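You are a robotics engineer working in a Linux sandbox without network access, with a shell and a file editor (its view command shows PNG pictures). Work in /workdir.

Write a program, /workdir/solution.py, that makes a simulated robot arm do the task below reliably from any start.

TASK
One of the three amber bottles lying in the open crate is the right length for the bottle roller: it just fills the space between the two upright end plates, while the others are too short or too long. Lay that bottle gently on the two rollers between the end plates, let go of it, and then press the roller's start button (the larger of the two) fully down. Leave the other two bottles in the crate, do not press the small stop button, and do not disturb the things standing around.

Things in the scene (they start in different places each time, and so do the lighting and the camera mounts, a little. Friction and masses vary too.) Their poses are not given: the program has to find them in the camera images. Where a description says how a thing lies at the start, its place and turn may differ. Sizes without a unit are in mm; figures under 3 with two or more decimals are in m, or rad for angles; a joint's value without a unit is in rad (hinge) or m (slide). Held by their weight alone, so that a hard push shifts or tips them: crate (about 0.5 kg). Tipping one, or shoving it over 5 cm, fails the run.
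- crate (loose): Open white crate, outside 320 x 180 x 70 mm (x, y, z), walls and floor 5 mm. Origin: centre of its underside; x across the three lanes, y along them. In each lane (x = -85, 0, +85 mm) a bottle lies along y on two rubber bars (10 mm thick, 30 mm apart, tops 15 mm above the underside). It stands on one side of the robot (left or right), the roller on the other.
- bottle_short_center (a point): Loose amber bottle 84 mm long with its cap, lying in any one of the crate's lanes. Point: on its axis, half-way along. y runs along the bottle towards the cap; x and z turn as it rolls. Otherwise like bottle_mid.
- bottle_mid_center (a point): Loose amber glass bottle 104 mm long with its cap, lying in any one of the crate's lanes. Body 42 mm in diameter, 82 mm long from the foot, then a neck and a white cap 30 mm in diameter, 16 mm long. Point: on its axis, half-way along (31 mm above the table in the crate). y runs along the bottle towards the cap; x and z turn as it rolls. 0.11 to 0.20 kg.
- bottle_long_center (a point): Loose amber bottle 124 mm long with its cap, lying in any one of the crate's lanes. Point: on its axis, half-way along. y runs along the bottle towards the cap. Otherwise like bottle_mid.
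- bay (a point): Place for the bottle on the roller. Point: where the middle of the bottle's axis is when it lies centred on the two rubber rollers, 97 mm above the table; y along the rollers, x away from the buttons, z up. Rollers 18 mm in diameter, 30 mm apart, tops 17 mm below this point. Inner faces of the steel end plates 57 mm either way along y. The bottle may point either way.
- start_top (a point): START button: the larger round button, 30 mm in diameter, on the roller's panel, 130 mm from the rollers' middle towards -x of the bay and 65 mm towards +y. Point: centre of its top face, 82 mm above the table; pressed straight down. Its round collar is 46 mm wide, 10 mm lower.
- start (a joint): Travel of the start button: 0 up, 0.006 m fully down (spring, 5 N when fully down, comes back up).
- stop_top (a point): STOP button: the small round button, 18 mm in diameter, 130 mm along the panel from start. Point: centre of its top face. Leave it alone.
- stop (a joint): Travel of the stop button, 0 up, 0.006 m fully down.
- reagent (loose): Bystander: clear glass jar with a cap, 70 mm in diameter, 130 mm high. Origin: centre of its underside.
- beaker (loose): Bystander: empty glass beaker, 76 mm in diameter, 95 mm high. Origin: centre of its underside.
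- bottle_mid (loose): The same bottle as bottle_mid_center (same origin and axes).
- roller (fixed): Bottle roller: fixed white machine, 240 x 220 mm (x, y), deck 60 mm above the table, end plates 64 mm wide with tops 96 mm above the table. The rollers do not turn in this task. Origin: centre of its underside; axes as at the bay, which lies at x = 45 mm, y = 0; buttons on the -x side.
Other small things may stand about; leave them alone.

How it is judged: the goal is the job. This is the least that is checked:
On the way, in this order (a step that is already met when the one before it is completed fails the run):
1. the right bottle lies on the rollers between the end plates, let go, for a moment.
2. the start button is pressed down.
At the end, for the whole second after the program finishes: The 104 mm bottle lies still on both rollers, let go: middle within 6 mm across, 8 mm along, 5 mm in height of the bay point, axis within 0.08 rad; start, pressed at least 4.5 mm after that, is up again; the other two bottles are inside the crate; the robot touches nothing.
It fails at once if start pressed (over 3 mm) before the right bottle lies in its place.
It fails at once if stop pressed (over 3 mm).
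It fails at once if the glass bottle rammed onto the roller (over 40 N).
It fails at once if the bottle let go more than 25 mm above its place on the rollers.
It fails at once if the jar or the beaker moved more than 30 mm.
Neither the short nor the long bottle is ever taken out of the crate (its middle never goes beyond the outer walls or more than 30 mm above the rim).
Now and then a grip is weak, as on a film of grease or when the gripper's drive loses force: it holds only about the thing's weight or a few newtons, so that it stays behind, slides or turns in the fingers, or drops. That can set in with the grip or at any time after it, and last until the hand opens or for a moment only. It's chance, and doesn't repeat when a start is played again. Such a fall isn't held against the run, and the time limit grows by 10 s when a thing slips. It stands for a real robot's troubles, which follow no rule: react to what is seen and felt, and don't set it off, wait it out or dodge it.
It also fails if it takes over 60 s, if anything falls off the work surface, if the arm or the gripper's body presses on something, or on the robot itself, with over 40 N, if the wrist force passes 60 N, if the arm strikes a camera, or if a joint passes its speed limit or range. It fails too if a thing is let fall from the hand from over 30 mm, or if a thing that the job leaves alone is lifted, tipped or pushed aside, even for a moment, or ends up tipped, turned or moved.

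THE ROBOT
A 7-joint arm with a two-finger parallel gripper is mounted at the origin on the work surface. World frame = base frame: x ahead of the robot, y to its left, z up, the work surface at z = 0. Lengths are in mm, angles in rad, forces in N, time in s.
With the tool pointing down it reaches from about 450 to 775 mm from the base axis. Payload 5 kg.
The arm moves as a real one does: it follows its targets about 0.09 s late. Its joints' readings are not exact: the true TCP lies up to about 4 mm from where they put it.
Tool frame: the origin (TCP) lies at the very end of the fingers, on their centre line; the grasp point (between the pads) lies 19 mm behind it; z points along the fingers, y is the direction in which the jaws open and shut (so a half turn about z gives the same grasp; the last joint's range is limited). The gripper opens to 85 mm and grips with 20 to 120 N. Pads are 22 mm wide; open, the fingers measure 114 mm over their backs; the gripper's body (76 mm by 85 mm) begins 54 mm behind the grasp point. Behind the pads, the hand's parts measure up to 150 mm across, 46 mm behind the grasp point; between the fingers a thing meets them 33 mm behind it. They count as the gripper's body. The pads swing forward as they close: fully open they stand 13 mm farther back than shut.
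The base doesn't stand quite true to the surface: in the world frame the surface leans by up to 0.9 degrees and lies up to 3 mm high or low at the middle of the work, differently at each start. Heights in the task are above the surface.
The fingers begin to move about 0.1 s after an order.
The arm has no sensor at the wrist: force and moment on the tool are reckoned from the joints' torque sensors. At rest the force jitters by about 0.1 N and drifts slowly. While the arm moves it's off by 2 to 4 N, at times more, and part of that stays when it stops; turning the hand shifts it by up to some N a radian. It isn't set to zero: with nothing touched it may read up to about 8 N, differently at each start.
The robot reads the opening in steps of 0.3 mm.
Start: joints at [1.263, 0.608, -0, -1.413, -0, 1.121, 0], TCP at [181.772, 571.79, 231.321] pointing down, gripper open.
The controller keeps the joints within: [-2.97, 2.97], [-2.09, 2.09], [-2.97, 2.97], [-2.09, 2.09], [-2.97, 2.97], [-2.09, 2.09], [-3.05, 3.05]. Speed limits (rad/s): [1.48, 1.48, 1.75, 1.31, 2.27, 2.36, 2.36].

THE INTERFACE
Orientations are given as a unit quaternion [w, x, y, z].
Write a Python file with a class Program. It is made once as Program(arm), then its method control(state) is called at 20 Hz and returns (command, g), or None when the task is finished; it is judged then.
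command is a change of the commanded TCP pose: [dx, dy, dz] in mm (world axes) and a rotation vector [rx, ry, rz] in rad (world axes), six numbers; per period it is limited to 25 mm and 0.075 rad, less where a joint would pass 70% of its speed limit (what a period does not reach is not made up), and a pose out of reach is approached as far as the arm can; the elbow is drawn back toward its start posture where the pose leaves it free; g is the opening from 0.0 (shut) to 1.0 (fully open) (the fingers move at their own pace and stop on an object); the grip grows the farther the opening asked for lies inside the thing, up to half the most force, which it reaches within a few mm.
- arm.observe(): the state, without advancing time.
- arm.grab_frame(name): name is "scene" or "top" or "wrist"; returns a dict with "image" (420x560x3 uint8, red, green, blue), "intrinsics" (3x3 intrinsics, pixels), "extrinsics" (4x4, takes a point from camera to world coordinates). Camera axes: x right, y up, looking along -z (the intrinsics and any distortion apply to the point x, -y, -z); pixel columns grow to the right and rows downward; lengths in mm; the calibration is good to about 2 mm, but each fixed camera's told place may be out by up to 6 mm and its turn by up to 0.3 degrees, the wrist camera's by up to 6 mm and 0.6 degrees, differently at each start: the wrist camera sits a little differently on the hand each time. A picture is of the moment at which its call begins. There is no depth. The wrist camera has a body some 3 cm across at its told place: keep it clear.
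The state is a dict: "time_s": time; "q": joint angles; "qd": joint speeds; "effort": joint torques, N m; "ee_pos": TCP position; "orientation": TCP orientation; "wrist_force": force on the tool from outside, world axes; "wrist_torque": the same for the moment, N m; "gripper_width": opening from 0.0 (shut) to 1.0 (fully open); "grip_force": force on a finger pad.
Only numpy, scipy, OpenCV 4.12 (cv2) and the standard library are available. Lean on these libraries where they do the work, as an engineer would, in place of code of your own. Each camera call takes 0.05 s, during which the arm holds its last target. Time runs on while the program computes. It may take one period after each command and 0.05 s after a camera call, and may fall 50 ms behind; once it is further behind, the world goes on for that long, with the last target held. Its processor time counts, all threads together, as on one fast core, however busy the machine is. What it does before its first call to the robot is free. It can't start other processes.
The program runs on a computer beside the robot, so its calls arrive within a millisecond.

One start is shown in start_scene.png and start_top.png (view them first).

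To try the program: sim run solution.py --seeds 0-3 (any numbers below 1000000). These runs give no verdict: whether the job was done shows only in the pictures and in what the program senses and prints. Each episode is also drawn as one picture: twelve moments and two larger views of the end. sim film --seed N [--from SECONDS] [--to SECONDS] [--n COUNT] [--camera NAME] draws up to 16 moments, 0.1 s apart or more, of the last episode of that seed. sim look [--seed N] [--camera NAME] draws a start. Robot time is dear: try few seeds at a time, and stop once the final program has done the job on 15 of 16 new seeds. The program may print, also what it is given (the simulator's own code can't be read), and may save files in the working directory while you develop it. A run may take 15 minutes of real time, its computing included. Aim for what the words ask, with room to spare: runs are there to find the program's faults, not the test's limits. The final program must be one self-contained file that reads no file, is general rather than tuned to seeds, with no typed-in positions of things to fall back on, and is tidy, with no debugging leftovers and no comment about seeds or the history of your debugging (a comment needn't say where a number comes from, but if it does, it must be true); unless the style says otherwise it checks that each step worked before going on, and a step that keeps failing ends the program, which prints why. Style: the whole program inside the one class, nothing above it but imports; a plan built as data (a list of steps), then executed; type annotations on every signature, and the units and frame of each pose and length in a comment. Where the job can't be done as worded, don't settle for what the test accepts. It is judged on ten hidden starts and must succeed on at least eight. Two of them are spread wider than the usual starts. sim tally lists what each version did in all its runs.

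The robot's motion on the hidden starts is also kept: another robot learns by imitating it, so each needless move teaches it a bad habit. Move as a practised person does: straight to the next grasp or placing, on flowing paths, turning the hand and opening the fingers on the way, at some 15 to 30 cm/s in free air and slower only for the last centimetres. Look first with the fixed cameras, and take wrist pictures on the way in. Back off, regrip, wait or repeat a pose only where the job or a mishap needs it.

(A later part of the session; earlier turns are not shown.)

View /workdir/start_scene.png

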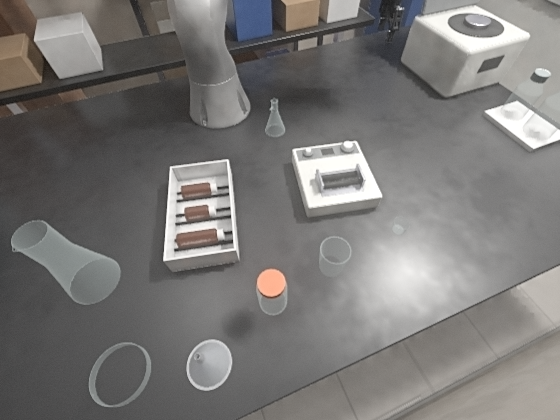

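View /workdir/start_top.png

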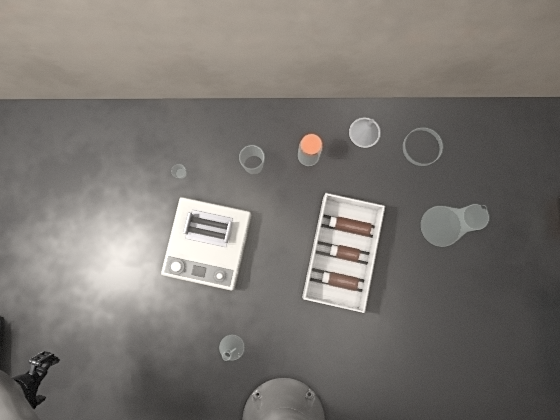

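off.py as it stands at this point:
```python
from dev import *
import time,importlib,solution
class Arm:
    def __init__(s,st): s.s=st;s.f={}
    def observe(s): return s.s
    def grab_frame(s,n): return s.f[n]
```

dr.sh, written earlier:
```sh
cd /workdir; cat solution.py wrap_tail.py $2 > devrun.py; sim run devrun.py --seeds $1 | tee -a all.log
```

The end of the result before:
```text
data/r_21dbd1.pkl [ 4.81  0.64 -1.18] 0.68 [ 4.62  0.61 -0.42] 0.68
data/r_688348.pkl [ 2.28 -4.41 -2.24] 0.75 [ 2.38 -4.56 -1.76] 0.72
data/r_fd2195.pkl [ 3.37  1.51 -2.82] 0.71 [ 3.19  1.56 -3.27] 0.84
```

```bash
cd /workdir; bash dr.sh 2-7
```

```text
seed 2: ran (19.97 s, 0.12 s of it while the program computed)
  peaks (forces smoothed over 0.04 s; joint_speed as a share of its limit): {'wrist_N': 19.3, 'joint_speed': 0.52}
  printed:
      2.0 bottle True [453.77 227.07  26.92   1.37   0.01] moved [-7.81 -0.17 -4.08  0.    0.01] z 177
      2.6 bottle True [453.59 228.69  29.7    1.37   0.01] moved [-0.18  1.63  2.78 -0.    0.01] z 95
      3.4 held [ 7.77  0.38 17.38  0.   -0.  ] z 15 grip 59
      3.8 held [  7.74   0.17 -11.22   0.     0.01] z 53 grip 0
      4.1 held [  2.7    0.33 -50.43   0.01   0.05] z 82 grip 0
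      8.2 contact in lift: dz -29.5
    8.2 s: lift failed: the grip is weak, so the bottle was put back
      9.4 bottle True [453.64 228.67  29.66   1.37   0.02] moved [-0.07  0.11  0.09  0.    0.  ] z 155
      10.0 bottle True [453.19 228.75  30.13   1.37   0.02] moved [-0.45  0.08  0.47 -0.   -0.  ] z 95
      10.8 held [ 7.56  0.23 16.65  0.   -0.  ] z 15 grip 58
      11.2 held [ 7.57  0.22 16.43  0.    0.  ] z 54 grip 61
      13.2 held [ 7.54  0.28 16.27 -0.   -0.  ] z 155 grip 61
          bay True moved [-4.04  2.61 -2.48  0.01  0.  ]
      13.7 held [ 7.84  0.52 17.4  -0.   -0.  ] z 115 grip 61
          bay True moved [-0.37  0.76 -0.72 -0.   -0.01]
      14.8 contact in lay: dz 1.7
      placed [-0.88  0.03  1.01] [0.01 0.01 0.75]
      17.9 contact in press: dz 0.4
    18.7 s: the bottle lies on the rollers and start was pressed
    survey@0.0 reach@0.1 grip@3.0 lift@3.4 reach@9.4 grip@10.4 lift@10.8 carry@11.2 lay@13.2 release@14.8 press@15.4 withdraw@18.0
    mount [ 4.72  0.68 -0.39] roller [ 552.21 -177.37   -3.2   -12.28   -0.25] id 21dbd1
seed 3: ran (14.37 s, 0.12 s of it while the program computed)
  peaks (forces smoothed over 0.04 s; joint_speed as a share of its limit): {'wrist_N': 20.05, 'joint_speed': 0.31}
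  printed:
      3.8 bottle True [ 667.26 -139.8    26.98    1.61    0.01] moved [ 0.14  9.72 -4.02 -0.02  0.01] z 180
      4.3 bottle True [ 667.75 -139.8    28.12    1.61    0.01] moved [ 0.49 -0.01  1.14 -0.   -0.01] z 95
      5.2 held [ 7.68  0.33 15.93 -0.   -0.01] z 13 grip 60
      5.6 held [ 7.69  0.27 15.71 -0.   -0.01] z 52 grip 61
      7.2 held [ 7.66  0.2  15.68 -0.   -0.01] z 155 grip 61
          bay True moved [-1.24  9.43 -2.46 -0.    0.  ]
      7.7 held [ 7.66  0.05 14.89  0.    0.  ] z 116 grip 61
          bay True moved [-0.03 -0.4   0.03 -0.   -0.  ]
      9.0 contact in lay: dz -0.6
      placed [-0.5   0.09  0.76] [0.   0.   0.95]
      12.3 contact in press: dz -2.0
    13.1 s: the bottle lies on the rollers and start was pressed
    survey@0.0 reach@0.1 grip@4.8 lift@5.2 carry@5.6 lay@7.2 release@9.0 press@9.6 withdraw@12.4
    mount [-0.21 -0.21 -3.51] roller [523.12 183.67  -2.42  -9.68  -0.  ] id 45871b
seed 4: ran (12.97 s, 0.12 s of it while the program computed)
  peaks (forces smoothed over 0.04 s; joint_speed as a share of its limit): {'wrist_N': 19.8, 'joint_speed': 0.55}
  printed:
      2.8 bottle True [667.09 126.71  33.25   1.36  -0.  ] moved [ 2.26  5.71  2.25  0.01 -0.  ] z 181
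      3.4 bottle True [668.6  125.82  30.69   1.36  -0.01] moved [ 1.51 -0.89 -2.56  0.   -0.  ] z 95
      4.2 held [ 8.06  0.17 16.05 -0.   -0.02] z 16 grip 60
      4.7 held [ 8.12  0.24 16.62 -0.   -0.02] z 54 grip 27
      6.3 held [ 7.5   0.69 18.11 -0.01 -0.06] z 155 grip 26
          bay True moved [ 5.04  4.05  2.95  0.   -0.02]
      6.9 held [ 8.01  0.9  19.17 -0.01 -0.05] z 117 grip 26
          bay True moved [ 0.49 -0.15  0.3   0.   -0.  ]
      7.6 contact in lay: dz 4.6
      placed [-0.93  0.37  0.48] [ 0.   -0.    0.67]
      10.8 contact in press: dz -1.3
    11.7 s: the bottle lies on the rollers and start was pressed
    survey@0.0 reach@0.1 grip@3.8 lift@4.2 carry@4.7 lay@6.3 release@7.6 press@8.2 withdraw@11.0
    mount [-1.37 -0.26  2.77] roller [ 551.81 -205.64    3.25   -9.21   -1.27] id 3ef6d0
seed 5: ran (14.77 s, 0.12 s of it while the program computed)
  peaks (forces smoothed over 0.04 s; joint_speed as a share of its limit): {'wrist_N': 15.62, 'joint_speed': 0.34}
  printed:
      4.0 bottle True [ 425.67 -265.42   22.95    1.46    0.02] moved [ 3.86  2.45 -8.05  0.01  0.02] z 181
      4.6 bottle True [ 426.03 -265.71   23.84    1.46    0.01] moved [ 0.36 -0.29  0.89  0.   -0.01] z 84
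      5.4 held [ 7.92 -0.06 16.85 -0.    0.  ] z 9 grip 59
      5.9 held [ 7.97 -0.01 16.75 -0.    0.  ] z 47 grip 61
      8.2 held [ 7.92  0.09 17.13 -0.    0.  ] z 155 grip 61
          bay True moved [-0.56  5.43  1.59  0.01 -0.01]
      8.6 held [ 8.08  0.63 18.75 -0.01 -0.  ] z 122 grip 61
          bay True moved [-0.48 -0.93  0.08 -0.   -0.  ]
      9.7 contact in lay: dz 2.2
      placed [-0.22 -0.27 -0.4 ] [0.   0.01 0.79]
      12.7 contact in press: dz 0.0
    13.5 s: the bottle lies on the rollers and start was pressed
    survey@0.0 reach@0.1 grip@5.0 lift@5.4 carry@5.9 lay@8.2 release@9.7 press@10.3 withdraw@12.8
    mount [-4.07  0.98  0.59] roller [559.54 229.34   1.66 -12.91  -0.7 ] id d1fe5d
seed 6: ran (12.67 s, 0.12 s of it while the program computed)
  peaks (forces smoothed over 0.04 s; joint_speed as a share of its limit): {'wrist_N': 20.1, 'joint_speed': 0.55}
  printed:
      2.1 bottle True [449.12 196.78  33.56   1.51   0.01] moved [1.16 4.99 2.56 0.   0.01] z 177
      2.7 bottle True [449.84 196.64  33.17   1.51  -0.01] moved [ 0.72 -0.14 -0.39 -0.   -0.02] z 95
      3.5 held [ 8.39  0.35 16.97 -0.   -0.02] z 19 grip 58
      4.0 held [ 8.47  0.34 16.67 -0.   -0.01] z 57 grip 61
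      5.9 held [ 8.08  0.47 16.85 -0.01 -0.03] z 155 grip 61
          bay True moved [ 1.03  7.13  1.58 -0.   -0.02]
      6.4 held [ 8.79  0.86 18.39 -0.01 -0.02] z 122 grip 61
          bay True moved [ 0.25 -0.05  0.22 -0.   -0.  ]
      7.3 contact in lay: dz 2.9
      placed [-0.75 -0.36  1.09] [ 0.   -0.01  0.86]
      10.5 contact in press: dz -0.8
    11.4 s: the bottle lies on the rollers and start was pressed
    survey@0.0 reach@0.1 grip@3.1 lift@3.5 carry@4.0 lay@5.9 release@7.3 press@7.9 withdraw@10.7
    mount [ 0.28  1.62 -5.98] roller [ 570.36 -185.13    1.81   -4.74   -1.27] id be84ce
seed 7: ran (15.22 s, 0.12 s of it while the program computed)
  peaks (forces smoothed over 0.04 s; joint_speed as a share of its limit): {'wrist_N': 16.73, 'joint_speed': 0.45}
  printed:
      4.2 bottle True [ 667.19 -246.22   32.38    1.42    0.02] moved [ 2.35  8.27  1.38 -0.03  0.02] z 178
      4.8 bottle True [ 667.37 -247.37   28.72    1.43    0.  ] moved [ 0.18 -1.15 -3.65  0.   -0.02] z 95
      5.6 held [ 8.18  0.46 16.57  0.   -0.01] z 14 grip 60
      6.1 held [ 8.17  0.29 16.19  0.   -0.  ] z 52 grip 61
      8.2 held [ 8.1   0.3  16.41  0.01 -0.  ] z 155 grip 61
          bay True moved [1.05 6.54 3.95 0.   0.  ]
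      8.7 held [ 8.05  0.06 15.18  0.01  0.01] z 122 grip 61
          bay True moved [-0.04 -0.63  0.21 -0.   -0.  ]
      10.0 contact in lay: dz -0.6
      placed [-0.64 -0.05 -0.75] [0.   0.01 0.76]
      13.1 contact in press: dz -0.8
    13.9 s: the bottle lies on the rollers and start was pressed
    survey@0.0 reach@0.1 grip@5.2 lift@5.6 carry@6.1 lay@8.2 release@10.0 press@10.6 withdraw@13.2
    mount [ 0.11 -2.09 -2.5 ] roller [550.3  235.54   4.18   9.3    0.08] id 0a1feb
seed 2 drawn, picture: /workdir/pics/film_29_2.png
seed 3 drawn, picture: /workdir/pics/film_29_3.png
seed 4 drawn, picture: /workdir/pics/film_29_4.png
seed 5 drawn, picture: /workdir/pics/film_29_5.png
seed 6 drawn, picture: /workdir/pics/film_29_6.png
seed 7 drawn, picture: /workdir/pics/film_29_7.png
6 run
```

```bash
cd /workdir; python3 - <<'E'
from off import *
for h,a,b in (('21dbd1',3.2,4.6),('3ef6d0',4.0,5.3),('3ef6d0',6.8,8.3),('45871b',7.6,13.1)):
    log,pics=pickle.load(open(f'data/r_{h}.pkl','rb'));print(h)
    for s,p,r,t,_ in log:
        if a<s['time_s']<b:print(f"{s['time_s']:.2f} {t} z{s['ee_pos'][2]:.1f} w{s['gripper_width']*85:.1f} g{s['grip_force']:.1f}",s['wrist_force'],r[0][:3])
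E
sim film --seed 2 --from 3.2 --to 5 --n 8 --camera wrist
```

```text
21dbd1
3.23 grip z14.7 w41.1 g23.5 [ 5.76 -1.99 11.12] [0. 0. 0.]
3.27 grip z14.8 w40.4 g58.4 [-1.68 -3.38 11.67] [ 0.  0. -0.]
3.33 lift z14.8 w40.4 g58.5 [-1.5  -3.46 11.41] [0.   0.   0.15]
3.42 lift z14.8 w40.1 g61.2 [ 0.4  -2.42  3.6 ] [0.   0.   1.03]
3.48 lift z14.8 w41.1 g20.6 [ 0.91 -1.58 -4.52] [0.   0.   2.65]
3.52 lift z15.5 w41.4 g11.4 [ 1.05 -2.03 -5.42] [0.   0.   4.74]
3.58 lift z17.4 w41.4 g10.7 [ 1.24 -1.52 -5.48] [0.   0.   6.96]
3.62 lift z21.0 w41.4 g9.9 [ 1.68 -2.2  -5.5 ] [0.   0.   8.93]
3.67 lift z26.7 w41.4 g8.8 [ 1.2  -1.86 -5.9 ] [ 0.    0.   10.34]
3.73 lift z34.4 w40.6 g3.0 [ 1.3  -1.94 -3.89] [ 0.    0.   10.95]
3.77 lift z43.7 w34.0 g0.0 [ 0.1  -1.1  -2.69] [ 0.    0.   10.45]
3.88 lift z59.1 w27.9 g0.0 [ 0.03 -0.45 -3.41] [0.   0.   7.55]
3.92 lift z66.0 w27.9 g0.0 [-0.32 -0.53 -1.57] [0.   0.   3.45]
3.98 lift z73.4 w27.9 g0.0 [ 0.03 -0.32 -0.04] [0.   0.   0.55]
4.03 lift z78.7 w27.9 g0.0 [ 0.45 -1.27 -0.19] [0. 0. 0.]
4.08 lift z81.2 w27.9 g0.0 [ 1.54 -1.06 -0.63] [0.   0.   0.23]
4.17 lift z82.3 w27.9 g0.0 [ 1.19 -1.47 -1.69] [0.  0.  1.3]
4.22 lift z82.6 w27.9 g0.0 [ 1.3  -1.13 -2.03] [0.   0.   2.38]
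4.28 lift z83.4 w27.9 g0.0 [ 1.54 -1.35 -2.38] [0.   0.   2.38]
4.33 lift z85.1 w27.9 g0.0 [ 2.12 -1.31 -2.32] [0.  0.  1.3]
4.38 lift z87.2 w27.9 g0.0 [ 2.66 -1.09 -0.83] [0.   0.   0.17]
4.42 lift z88.9 w27.9 g0.0 [ 2.77 -0.79  0.05] [ 0.   0.  -0.3]
4.47 lift z89.7 w27.9 g0.0 [ 3.16 -0.3  -0.24] [ 0.    0.   -0.55]
4.53 lift z89.8 w27.9 g0.0 [ 3.19 -0.23 -0.57] [ 0.   0.  -0.6]
4.58 lift z89.5 w27.9 g0.0 [ 3.18  0.2  -0.19] [ 0.   0.  -0.6]
3ef6d0
4.03 grip z15.7 w55.1 g0.0 [-2.38  1.11 -0.1 ] [0. 0. 0.]
4.08 grip z15.7 w47.5 g0.0 [-2.28  1.07  0.09] [0. 0. 0.]
4.12 grip z15.8 w40.4 g51.6 [-5.91  1.51 22.16] [0. 0. 0.]
4.17 lift z16.0 w40.1 g59.6 [-2.73  0.74  6.97] [0.   0.   0.15]
4.28 lift z16.1 w40.1 g59.6 [-2.47  0.76  6.58] [0.   0.   1.03]
4.33 lift z16.1 w40.1 g60.2 [-1.06  0.74  1.12] [0.   0.   2.65]
4.38 lift z16.6 w40.1 g60.5 [-2.31  0.92 -2.7 ] [0.   0.   4.74]
4.42 lift z18.4 w40.1 g60.6 [-2.09  1.43 -3.37] [0.   0.   6.96]
4.47 lift z22.0 w40.1 g60.6 [-2.22  0.84 -3.97] [0.   0.   8.93]
4.53 lift z27.6 w40.1 g60.6 [-1.9   0.37 -4.68] [ 0.    0.   10.34]
4.58 lift z35.3 w40.1 g60.6 [-2.36  1.   -3.6 ] [ 0.    0.   10.95]
4.62 carry z44.6 w40.9 g33.3 [-2.23  0.29 -3.91] [ 0.  0. 11.]
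4.72 carry z60.3 w40.9 g25.9 [-1.86  0.45 -4.83] [ 0.   -0.04 11.  ]
4.78 carry z67.5 w41.1 g25.7 [-2.14 -0.32 -4.91] [ 0.03 -0.52 11.  ]
4.83 carry z77.2 w41.1 g25.6 [-1.76 -0.24 -2.84] [ 0.08 -1.69 11.  ]
4.88 carry z87.9 w41.1 g25.6 [-1.15  0.7  -2.75] [ 0.15 -3.42 10.99]
4.92 carry z98.9 w41.1 g25.6 [-0.84  2.48 -2.1 ] [ 0.2  -5.53 10.64]
4.97 carry z109.8 w41.1 g25.6 [-2.3   2.   -2.62] [ 0.21 -7.81  9.49]
5.03 carry z120.6 w41.1 g25.6 [-1.83  3.56 -3.  ] [  0.13 -10.01   7.67]
5.08 carry z130.6 w41.1 g25.6 [-2.42  2.93 -2.01] [ -0.04 -11.91   5.5 ]
5.12 carry z139.1 w41.1 g25.6 [-2.76  3.25 -2.15] [ -0.29 -13.31   3.33]
5.17 carry z145.9 w41.1 g25.6 [-2.08  3.08 -0.99] [ -0.6  -14.06   1.51]
5.22 carry z150.5 w41.1 g25.6 [-0.7   1.29 -0.08] [ -0.91 -14.17   0.36]
5.28 carry z153.2 w41.1 g25.6 [-1.6  -0.77  1.32] [ -1.21 -14.11   0.01]
3ef6d0
6.83 lay z122.3 w41.1 g25.6 [-0.45 -0.97 -0.82] [ 0.02 -0.03 -4.15]
6.92 lay z113.2 w41.1 g25.6 [-0.58 -2.04 -1.16] [ 0.12 -0.15 -2.94]
6.97 lay z110.4 w41.1 g25.6 [-0.23 -2.9  -1.94] [ 0.21 -0.27 -2.39]
7.03 lay z107.3 w41.1 g25.6 [-1.45 -1.95 -1.87] [ 0.21 -0.27 -2.25]
7.08 lay z104.5 w41.1 g25.6 [-1.16 -2.2  -1.22] [ 0.12 -0.15 -2.25]
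7.12 lay z102.2 w41.1 g25.6 [-0.54 -1.75 -1.31] [ 0.02 -0.03 -2.25]
7.17 lay z99.9 w41.1 g25.6 [-0.15 -1.57 -1.25] [ 0.    0.   -2.25]
7.22 lay z97.6 w41.1 g25.6 [-0.11 -1.57 -1.26] [-0.   -0.   -2.25]
7.28 lay z95.4 w41.1 g25.6 [ 0.   -1.54 -1.01] [ 0.    0.   -2.25]
7.33 lay z93.1 w41.1 g25.6 [ 0.58 -0.87 -1.15] [-0.   -0.   -2.25]
7.38 lay z90.8 w41.1 g25.6 [ 0.47 -0.57 -1.32] [ 0.    0.   -1.99]
7.42 lay z88.6 w41.1 g25.6 [-0.32 -0.73 -1.76] [-0.   -0.   -1.04]
7.47 lay z86.6 w41.1 g25.6 [-0.18 -1.11 -2.65] [ 0.    0.   -0.34]
7.53 lay z85.1 w41.1 g25.4 [-0.82 -0.54 -2.69] [-0.   -0.   -0.37]
7.58 release z84.3 w41.1 g25.5 [-2.8  -0.25  1.58] [0.   0.   0.71]
7.62 release z84.0 w41.1 g25.7 [-2.57 -0.39  1.02] [0. 0. 0.]
7.67 release z84.0 w41.1 g25.3 [-1.43 -0.62 -2.65] [0. 0. 0.]
7.72 release z84.2 w47.0 g0.0 [-0.71 -0.56 -1.27] [0. 0. 0.]
7.78 release z84.3 w54.1 g0.0 [-0.85 -0.69 -1.57] [0.   0.   0.18]
7.83 release z84.3 w59.6 g0.0 [-0.32 -0.74 -1.61] [0.   0.   1.18]
7.88 release z84.5 w59.9 g0.0 [-0.49 -0.56 -2.19] [0.   0.   2.98]
7.92 release z85.3 w59.9 g0.0 [-0.62 -0.24 -2.8 ] [0.   0.   5.16]
7.97 release z87.4 w59.9 g0.0 [-0.73 -0.06 -3.95] [0.   0.   7.25]
8.03 release z91.3 w59.9 g0.0 [-0.51  0.38 -3.97] [0.   0.   8.79]
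8.07 release z97.3 w59.9 g0.0 [-0.69  0.36 -4.01] [0.   0.   9.44]
8.12 press z105.0 w59.9 g0.0 [-1.23 -0.4  -3.7 ] [0.   0.   9.05]
8.22 press z118.3 w59.9 g0.0 [ 0.02  1.71 -4.06] [-0.03  0.03  7.71]
8.28 press z124.2 w59.9 g0.0 [-0.78  1.43 -2.81] [-0.34  0.32  5.72]
45871b
7.62 lay z121.3 w40.1 g60.6 [ 1.05 -0.71 -1.37] [-0.   -0.01 -4.36]
7.72 lay z112.2 w40.1 g60.6 [1.45 0.06 0.08] [-0.02 -0.07 -3.13]
7.77 lay z109.2 w40.1 g60.6 [ 1.47  0.23 -0.98] [-0.04 -0.12 -2.48]
7.82 lay z105.9 w40.1 g60.6 [ 1.63  0.33 -1.22] [-0.04 -0.12 -2.25]
7.87 lay z103.1 w40.1 g60.6 [ 1.83  0.26 -1.29] [-0.02 -0.07 -2.25]
7.92 lay z100.6 w40.1 g60.6 [ 1.63 -0.3  -1.27] [-0.   -0.01 -2.25]
7.97 lay z98.3 w40.1 g60.6 [ 2.07  0.16 -0.97] [ 0.    0.   -2.25]
8.02 lay z96.0 w40.1 g60.6 [ 1.48  0.16 -0.56] [ 0.    0.   -2.25]
8.07 lay z93.8 w40.1 g60.6 [ 1.33  0.05 -0.48] [ 0.    0.   -2.25]
8.12 lay z91.5 w40.1 g60.6 [ 1.02 -0.39 -0.47] [ 0.    0.   -2.15]
8.17 lay z89.3 w40.1 g60.6 [ 1.11 -0.34 -1.39] [ 0.    0.   -1.35]
8.22 lay z87.2 w40.1 g60.6 [ 1.06 -0.39 -2.06] [ 0.    0.   -0.36]
8.27 lay z85.5 w40.1 g60.6 [ 1.51 -0.46 -2.07] [ 0.   0.  -0.2]
8.32 lay z84.5 w40.1 g60.6 [ 1.04 -0.7  -1.7 ] [ 0.    0.   -0.37]
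8.37 lay z84.1 w40.1 g60.6 [ 1.13 -0.66 -1.31] [ 0.   0.  -0.4]
8.42 lay z83.8 w40.1 g60.6 [ 1.21 -0.75 -1.48] [ 0.   0.  -0.4]
8.47 lay z83.3 w40.1 g60.6 [ 1.03 -0.64 -1.34] [ 0.   0.  -0.4]
8.52 lay z83.0 w40.1 g60.6 [ 1.07 -0.38 -1.64] [ 0.   0.  -0.4]
8.57 lay z82.6 w40.1 g60.6 [ 1.05 -0.32 -1.8 ] [ 0.   0.  -0.4]
8.62 lay z82.2 w40.1 g60.6 [ 0.96 -0.02 -1.95] [ 0.   0.  -0.4]
8.67 lay z81.8 w40.1 g60.6 [ 1.18 -0.14 -1.69] [-0.   0.  -0.4]
8.72 lay z81.4 w40.1 g60.6 [ 0.84  0.13 -1.7 ] [ 0.   0.  -0.4]
8.77 lay z81.0 w40.1 g60.6 [ 1.1   0.16 -1.76] [ 0.   0.  -0.4]
8.82 lay z80.6 w40.1 g60.6 [ 1.17  0.17 -1.89] [ 0.   0.  -0.4]
8.87 lay z80.2 w40.1 g60.6 [ 0.95  0.29 -2.05] [ 0.   0.  -0.4]
8.92 lay z79.8 w40.1 g60.6 [ 0.78  0.48 -1.75] [ 0.   0.  -0.4]
8.97 lay z79.4 w40.1 g60.6 [ 1.14  0.44 -1.86] [ 0.   0.  -0.4]
9.02 release z79.1 w40.1 g61.9 [-2.05 -0.51 11.93] [0.  0.  0.7]
9.07 release z79.0 w40.1 g62.4 [-3.77 -0.68 16.32] [0. 0. 0.]
9.12 release z79.1 w40.1 g61.4 [-1.98 -0.42  7.18] [0. 0. 0.]
9.17 release z79.1 w45.9 g0.0 [ 0.92  0.41 -0.29] [0. 0. 0.]
9.22 release z79.1 w53.3 g0.0 [ 0.8   0.47 -0.36] [0.   0.   0.17]
9.27 release z79.1 w59.4 g0.0 [ 0.87  0.41 -0.28] [0.   0.   1.18]
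9.32 release z79.3 w59.9 g0.0 [ 0.89  0.48 -1.06] [0.   0.   2.97]
9.37 release z80.1 w59.9 g0.0 [ 0.55  0.31 -2.08] [0.   0.   5.15]
9.42 release z82.2 w59.9 g0.0 [ 0.93  0.14 -2.72] [0.   0.   7.25]
9.47 release z86.1 w59.9 g0.0 [ 0.19  0.32 -2.88] [0.  0.  8.8]
9.52 release z92.1 w59.9 g0.0 [ 1.1   0.25 -1.89] [0.   0.   9.48]
9.57 press z99.8 w59.9 g0.0 [ 1.89  0.16 -1.41] [0.   0.   9.12]
9.67 press z113.0 w59.9 g0.0 [ 1.41  0.58 -2.09] [-0.03  0.03  7.82]
9.72 press z119.0 w59.9 g0.0 [ 0.97  0.07 -0.69] [-0.35  0.38  5.84]
9.77 press z126.3 w59.9 g0.0 [ 1.42 -0.01  1.12] [-1.12  1.2   3.64]
9.82 press z132.9 w59.9 g0.0 [ 2.01 -0.05  1.19] [-2.26  2.39  1.67]
9.87 press z137.7 w59.9 g0.0 [ 1.51 -0.41  1.06] [-3.67  3.82  0.39]
9.92 press z140.6 w54.1 g0.0 [ 1.66 -1.12  1.18] [-5.21  5.3   0.01]
9.97 press z142.0 w47.0 g0.0 [ 2.06 -1.56  1.7 ] [-6.75  6.66  0.  ]
10.02 press z142.5 w39.3 g0.0 [ 2.83 -0.37  1.74] [-8.13  7.72  0.  ]
10.07 press z142.5 w32.0 g0.0 [ 2.17  0.1  -0.31] [-9.21  8.37  0.  ]
10.12 press z142.6 w24.4 g0.0 [ 2.09 -0.42  0.15] [-9.88  8.55  0.  ]
10.17 press z142.6 w17.0 g0.0 [ 2.42 -0.59  1.07] [-10.12   8.32   0.  ]
10.22 press z142.6 w9.4 g0.0 [ 1.54 -0.99 -0.35] [-10.24   7.99   0.  ]
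10.27 press z142.6 w2.0 g0.0 [ 1.47 -1.96 -0.69] [-10.18   7.55   0.  ]
10.32 press z142.6 w0.0 g0.0 [ 0.78 -0.11 -0.79] [-9.63  6.78 -0.02]
10.37 press z142.6 w0.0 g0.0 [-0.86 -0.26 -0.99] [-8.61  5.78 -0.73]
10.42 press z142.5 w0.0 g0.0 [-1.42  1.32 -1.  ] [-7.2   4.64 -2.55]
10.47 press z142.0 w0.0 g0.0 [-2.67  1.04  1.04] [-5.58  3.47 -4.7 ]
10.52 press z140.3 w0.0 g0.0 [-1.68  1.34  2.32] [-3.91  2.37 -6.23]
10.57 press z136.8 w0.0 g0.0 [-1.44  1.89  1.48] [-2.37  1.41 -6.6 ]
10.62 press z131.6 w0.0 g0.0 [-1.1   1.55  1.03] [-1.13  0.67 -6.6 ]
10.67 press z125.5 w0.0 g0.0 [-0.22  0.67  0.11] [-0.32  0.19 -6.6 ]
10.72 press z119.0 w0.0 g0.0 [ 0.42  0.34 -0.64] [-0.01  0.01 -6.6 ]
10.77 press z112.5 w0.0 g0.0 [ 0.61 -0.1  -0.12] [ 0.   0.  -6.6]
10.82 press z105.9 w0.0 g0.0 [0.79 0.05 0.53] [ 0.   0.  -6.3]
10.87 press z99.3 w0.0 g0.0 [ 1.08 -0.14  1.13] [ 0.    0.   -4.86]
10.92 press z93.0 w0.0 g0.0 [0.17 0.29 0.7 ] [ 0.    0.   -2.72]
10.97 press z87.5 w0.0 g0.0 [ 0.56  0.98 -0.71] [ 0.    0.   -0.88]
11.02 press z83.8 w0.0 g0.0 [ 1.19  0.43 -1.07] [ 0.    0.   -0.24]
11.07 press z81.6 w0.0 g0.0 [ 0.94  0.23 -0.49] [ 0.    0.   -0.37]
11.12 press z80.7 w0.0 g0.0 [1.37 0.28 0.3 ] [ 0.   0.  -0.4]
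11.17 press z80.2 w0.0 g0.0 [1.18 0.3  0.51] [ 0.   0.  -0.4]
11.22 press z79.8 w0.0 g0.0 [1.09 0.05 0.43] [ 0.   0.  -0.4]
11.27 press z79.4 w0.0 g0.0 [0.84 0.14 0.34] [ 0.   0.  -0.4]
11.32 press z79.0 w0.0 g0.0 [0.73 0.   0.06] [ 0.   0.  -0.4]
11.37 press z78.6 w0.0 g0.0 [0.89 0.4  0.54] [ 0.   0.  -0.4]
11.42 press z78.2 w0.0 g0.0 [0.83 0.06 0.22] [ 0.   0.  -0.4]
11.47 press z77.8 w0.0 g0.7 [0.62 0.38 1.37] [ 0.   0.  -0.4]
11.52 press z77.5 w-0.0 g0.8 [0.63 0.24 1.22] [ 0.   0.  -0.4]
11.57 press z77.1 w-0.0 g0.9 [0.2  0.28 1.68] [ 0.   0.  -0.4]
11.62 press z76.7 w-0.0 g1.0 [0.35 0.05 2.2 ] [ 0.   0.  -0.4]
11.67 press z76.3 w-0.0 g1.1 [0.38 0.24 2.09] [ 0.   0.  -0.4]
11.72 press z75.9 w-0.0 g1.3 [0.12 0.31 2.29] [ 0.   0.  -0.4]
11.77 press z75.5 w-0.0 g1.4 [ 0.12 -0.2   2.62] [ 0.   0.  -0.4]
11.82 press z75.1 w-0.0 g1.5 [ 0.03 -0.12  2.52] [ 0.   0.  -0.4]
11.87 press z74.7 w-0.0 g1.6 [ 0.24 -0.19  2.71] [ 0.   0.  -0.4]
11.92 press z74.3 w-0.0 g1.7 [0.4  0.18 2.84] [ 0.   0.  -0.4]
11.97 press z73.9 w-0.0 g1.8 [ 0.46 -0.    3.35] [ 0.   0.  -0.4]
12.02 press z73.5 w-0.0 g1.9 [0.13 0.18 3.51] [ 0.   0.  -0.4]
12.07 press z73.1 w-0.0 g2.0 [ 0.17 -0.17  3.65] [ 0.   0.  -0.4]
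12.12 press z72.7 w-0.0 g2.2 [0.4  0.13 3.86] [ 0.   0.  -0.4]
12.17 press z72.3 w-0.0 g2.3 [ 0.6  -0.1   3.77] [ 0.   0.  -0.4]
12.22 press z71.9 w-0.0 g2.4 [0.15 0.05 4.09] [ 0.   0.  -0.4]
12.27 press z71.6 w0.0 g8.4 [-1.62 -1.2  16.38] [0.   0.   0.84]
12.32 press z71.5 w0.0 g11.6 [-2.78 -1.98 22.09] [0. 0. 0.]
12.37 withdraw z71.7 w0.0 g6.6 [-2.05 -1.69 12.99] [0.   0.   0.21]
12.42 withdraw z71.8 w-0.0 g4.3 [-0.77 -0.88  8.2 ] [0.   0.   1.37]
12.47 withdraw z72.0 w-0.0 g2.4 [ 0.13 -0.42  3.43] [0.   0.   3.34]
12.52 withdraw z72.9 w-0.0 g2.1 [0.65 0.55 1.9 ] [0.   0.   5.52]
12.57 withdraw z75.3 w0.0 g1.4 [ 1.64  1.49 -0.16] [0.   0.   7.24]
12.62 withdraw z79.5 w0.0 g0.0 [ 1.28  0.8  -4.01] [0.   0.   7.98]
12.67 withdraw z85.5 w0.0 g0.0 [ 0.62 -0.04 -3.03] [0.  0.  7.5]
12.72 withdraw z92.7 w0.0 g0.0 [-0.07 -0.31 -1.79] [0.   0.   5.96]
12.77 withdraw z100.2 w0.0 g0.0 [-0.21 -0.24  0.37] [0.   0.   3.83]
12.82 withdraw z106.7 w0.0 g0.0 [-0.77  0.83  1.47] [0.   0.   1.76]
12.87 withdraw z111.7 w0.0 g0.0 [-0.65  1.13  1.8 ] [0.   0.   0.37]
12.92 withdraw z114.7 w0.0 g0.0 [-0.04  1.01  0.58] [0. 0. 0.]
12.97 withdraw z116.1 w0.0 g0.0 [-0.06  0.67 -0.62] [0. 0. 0.]
13.02 withdraw z116.6 w0.0 g0.0 [-0.05  0.92 -0.91] [0. 0. 0.]
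picture: /workdir/pics/part_0_2.png
```

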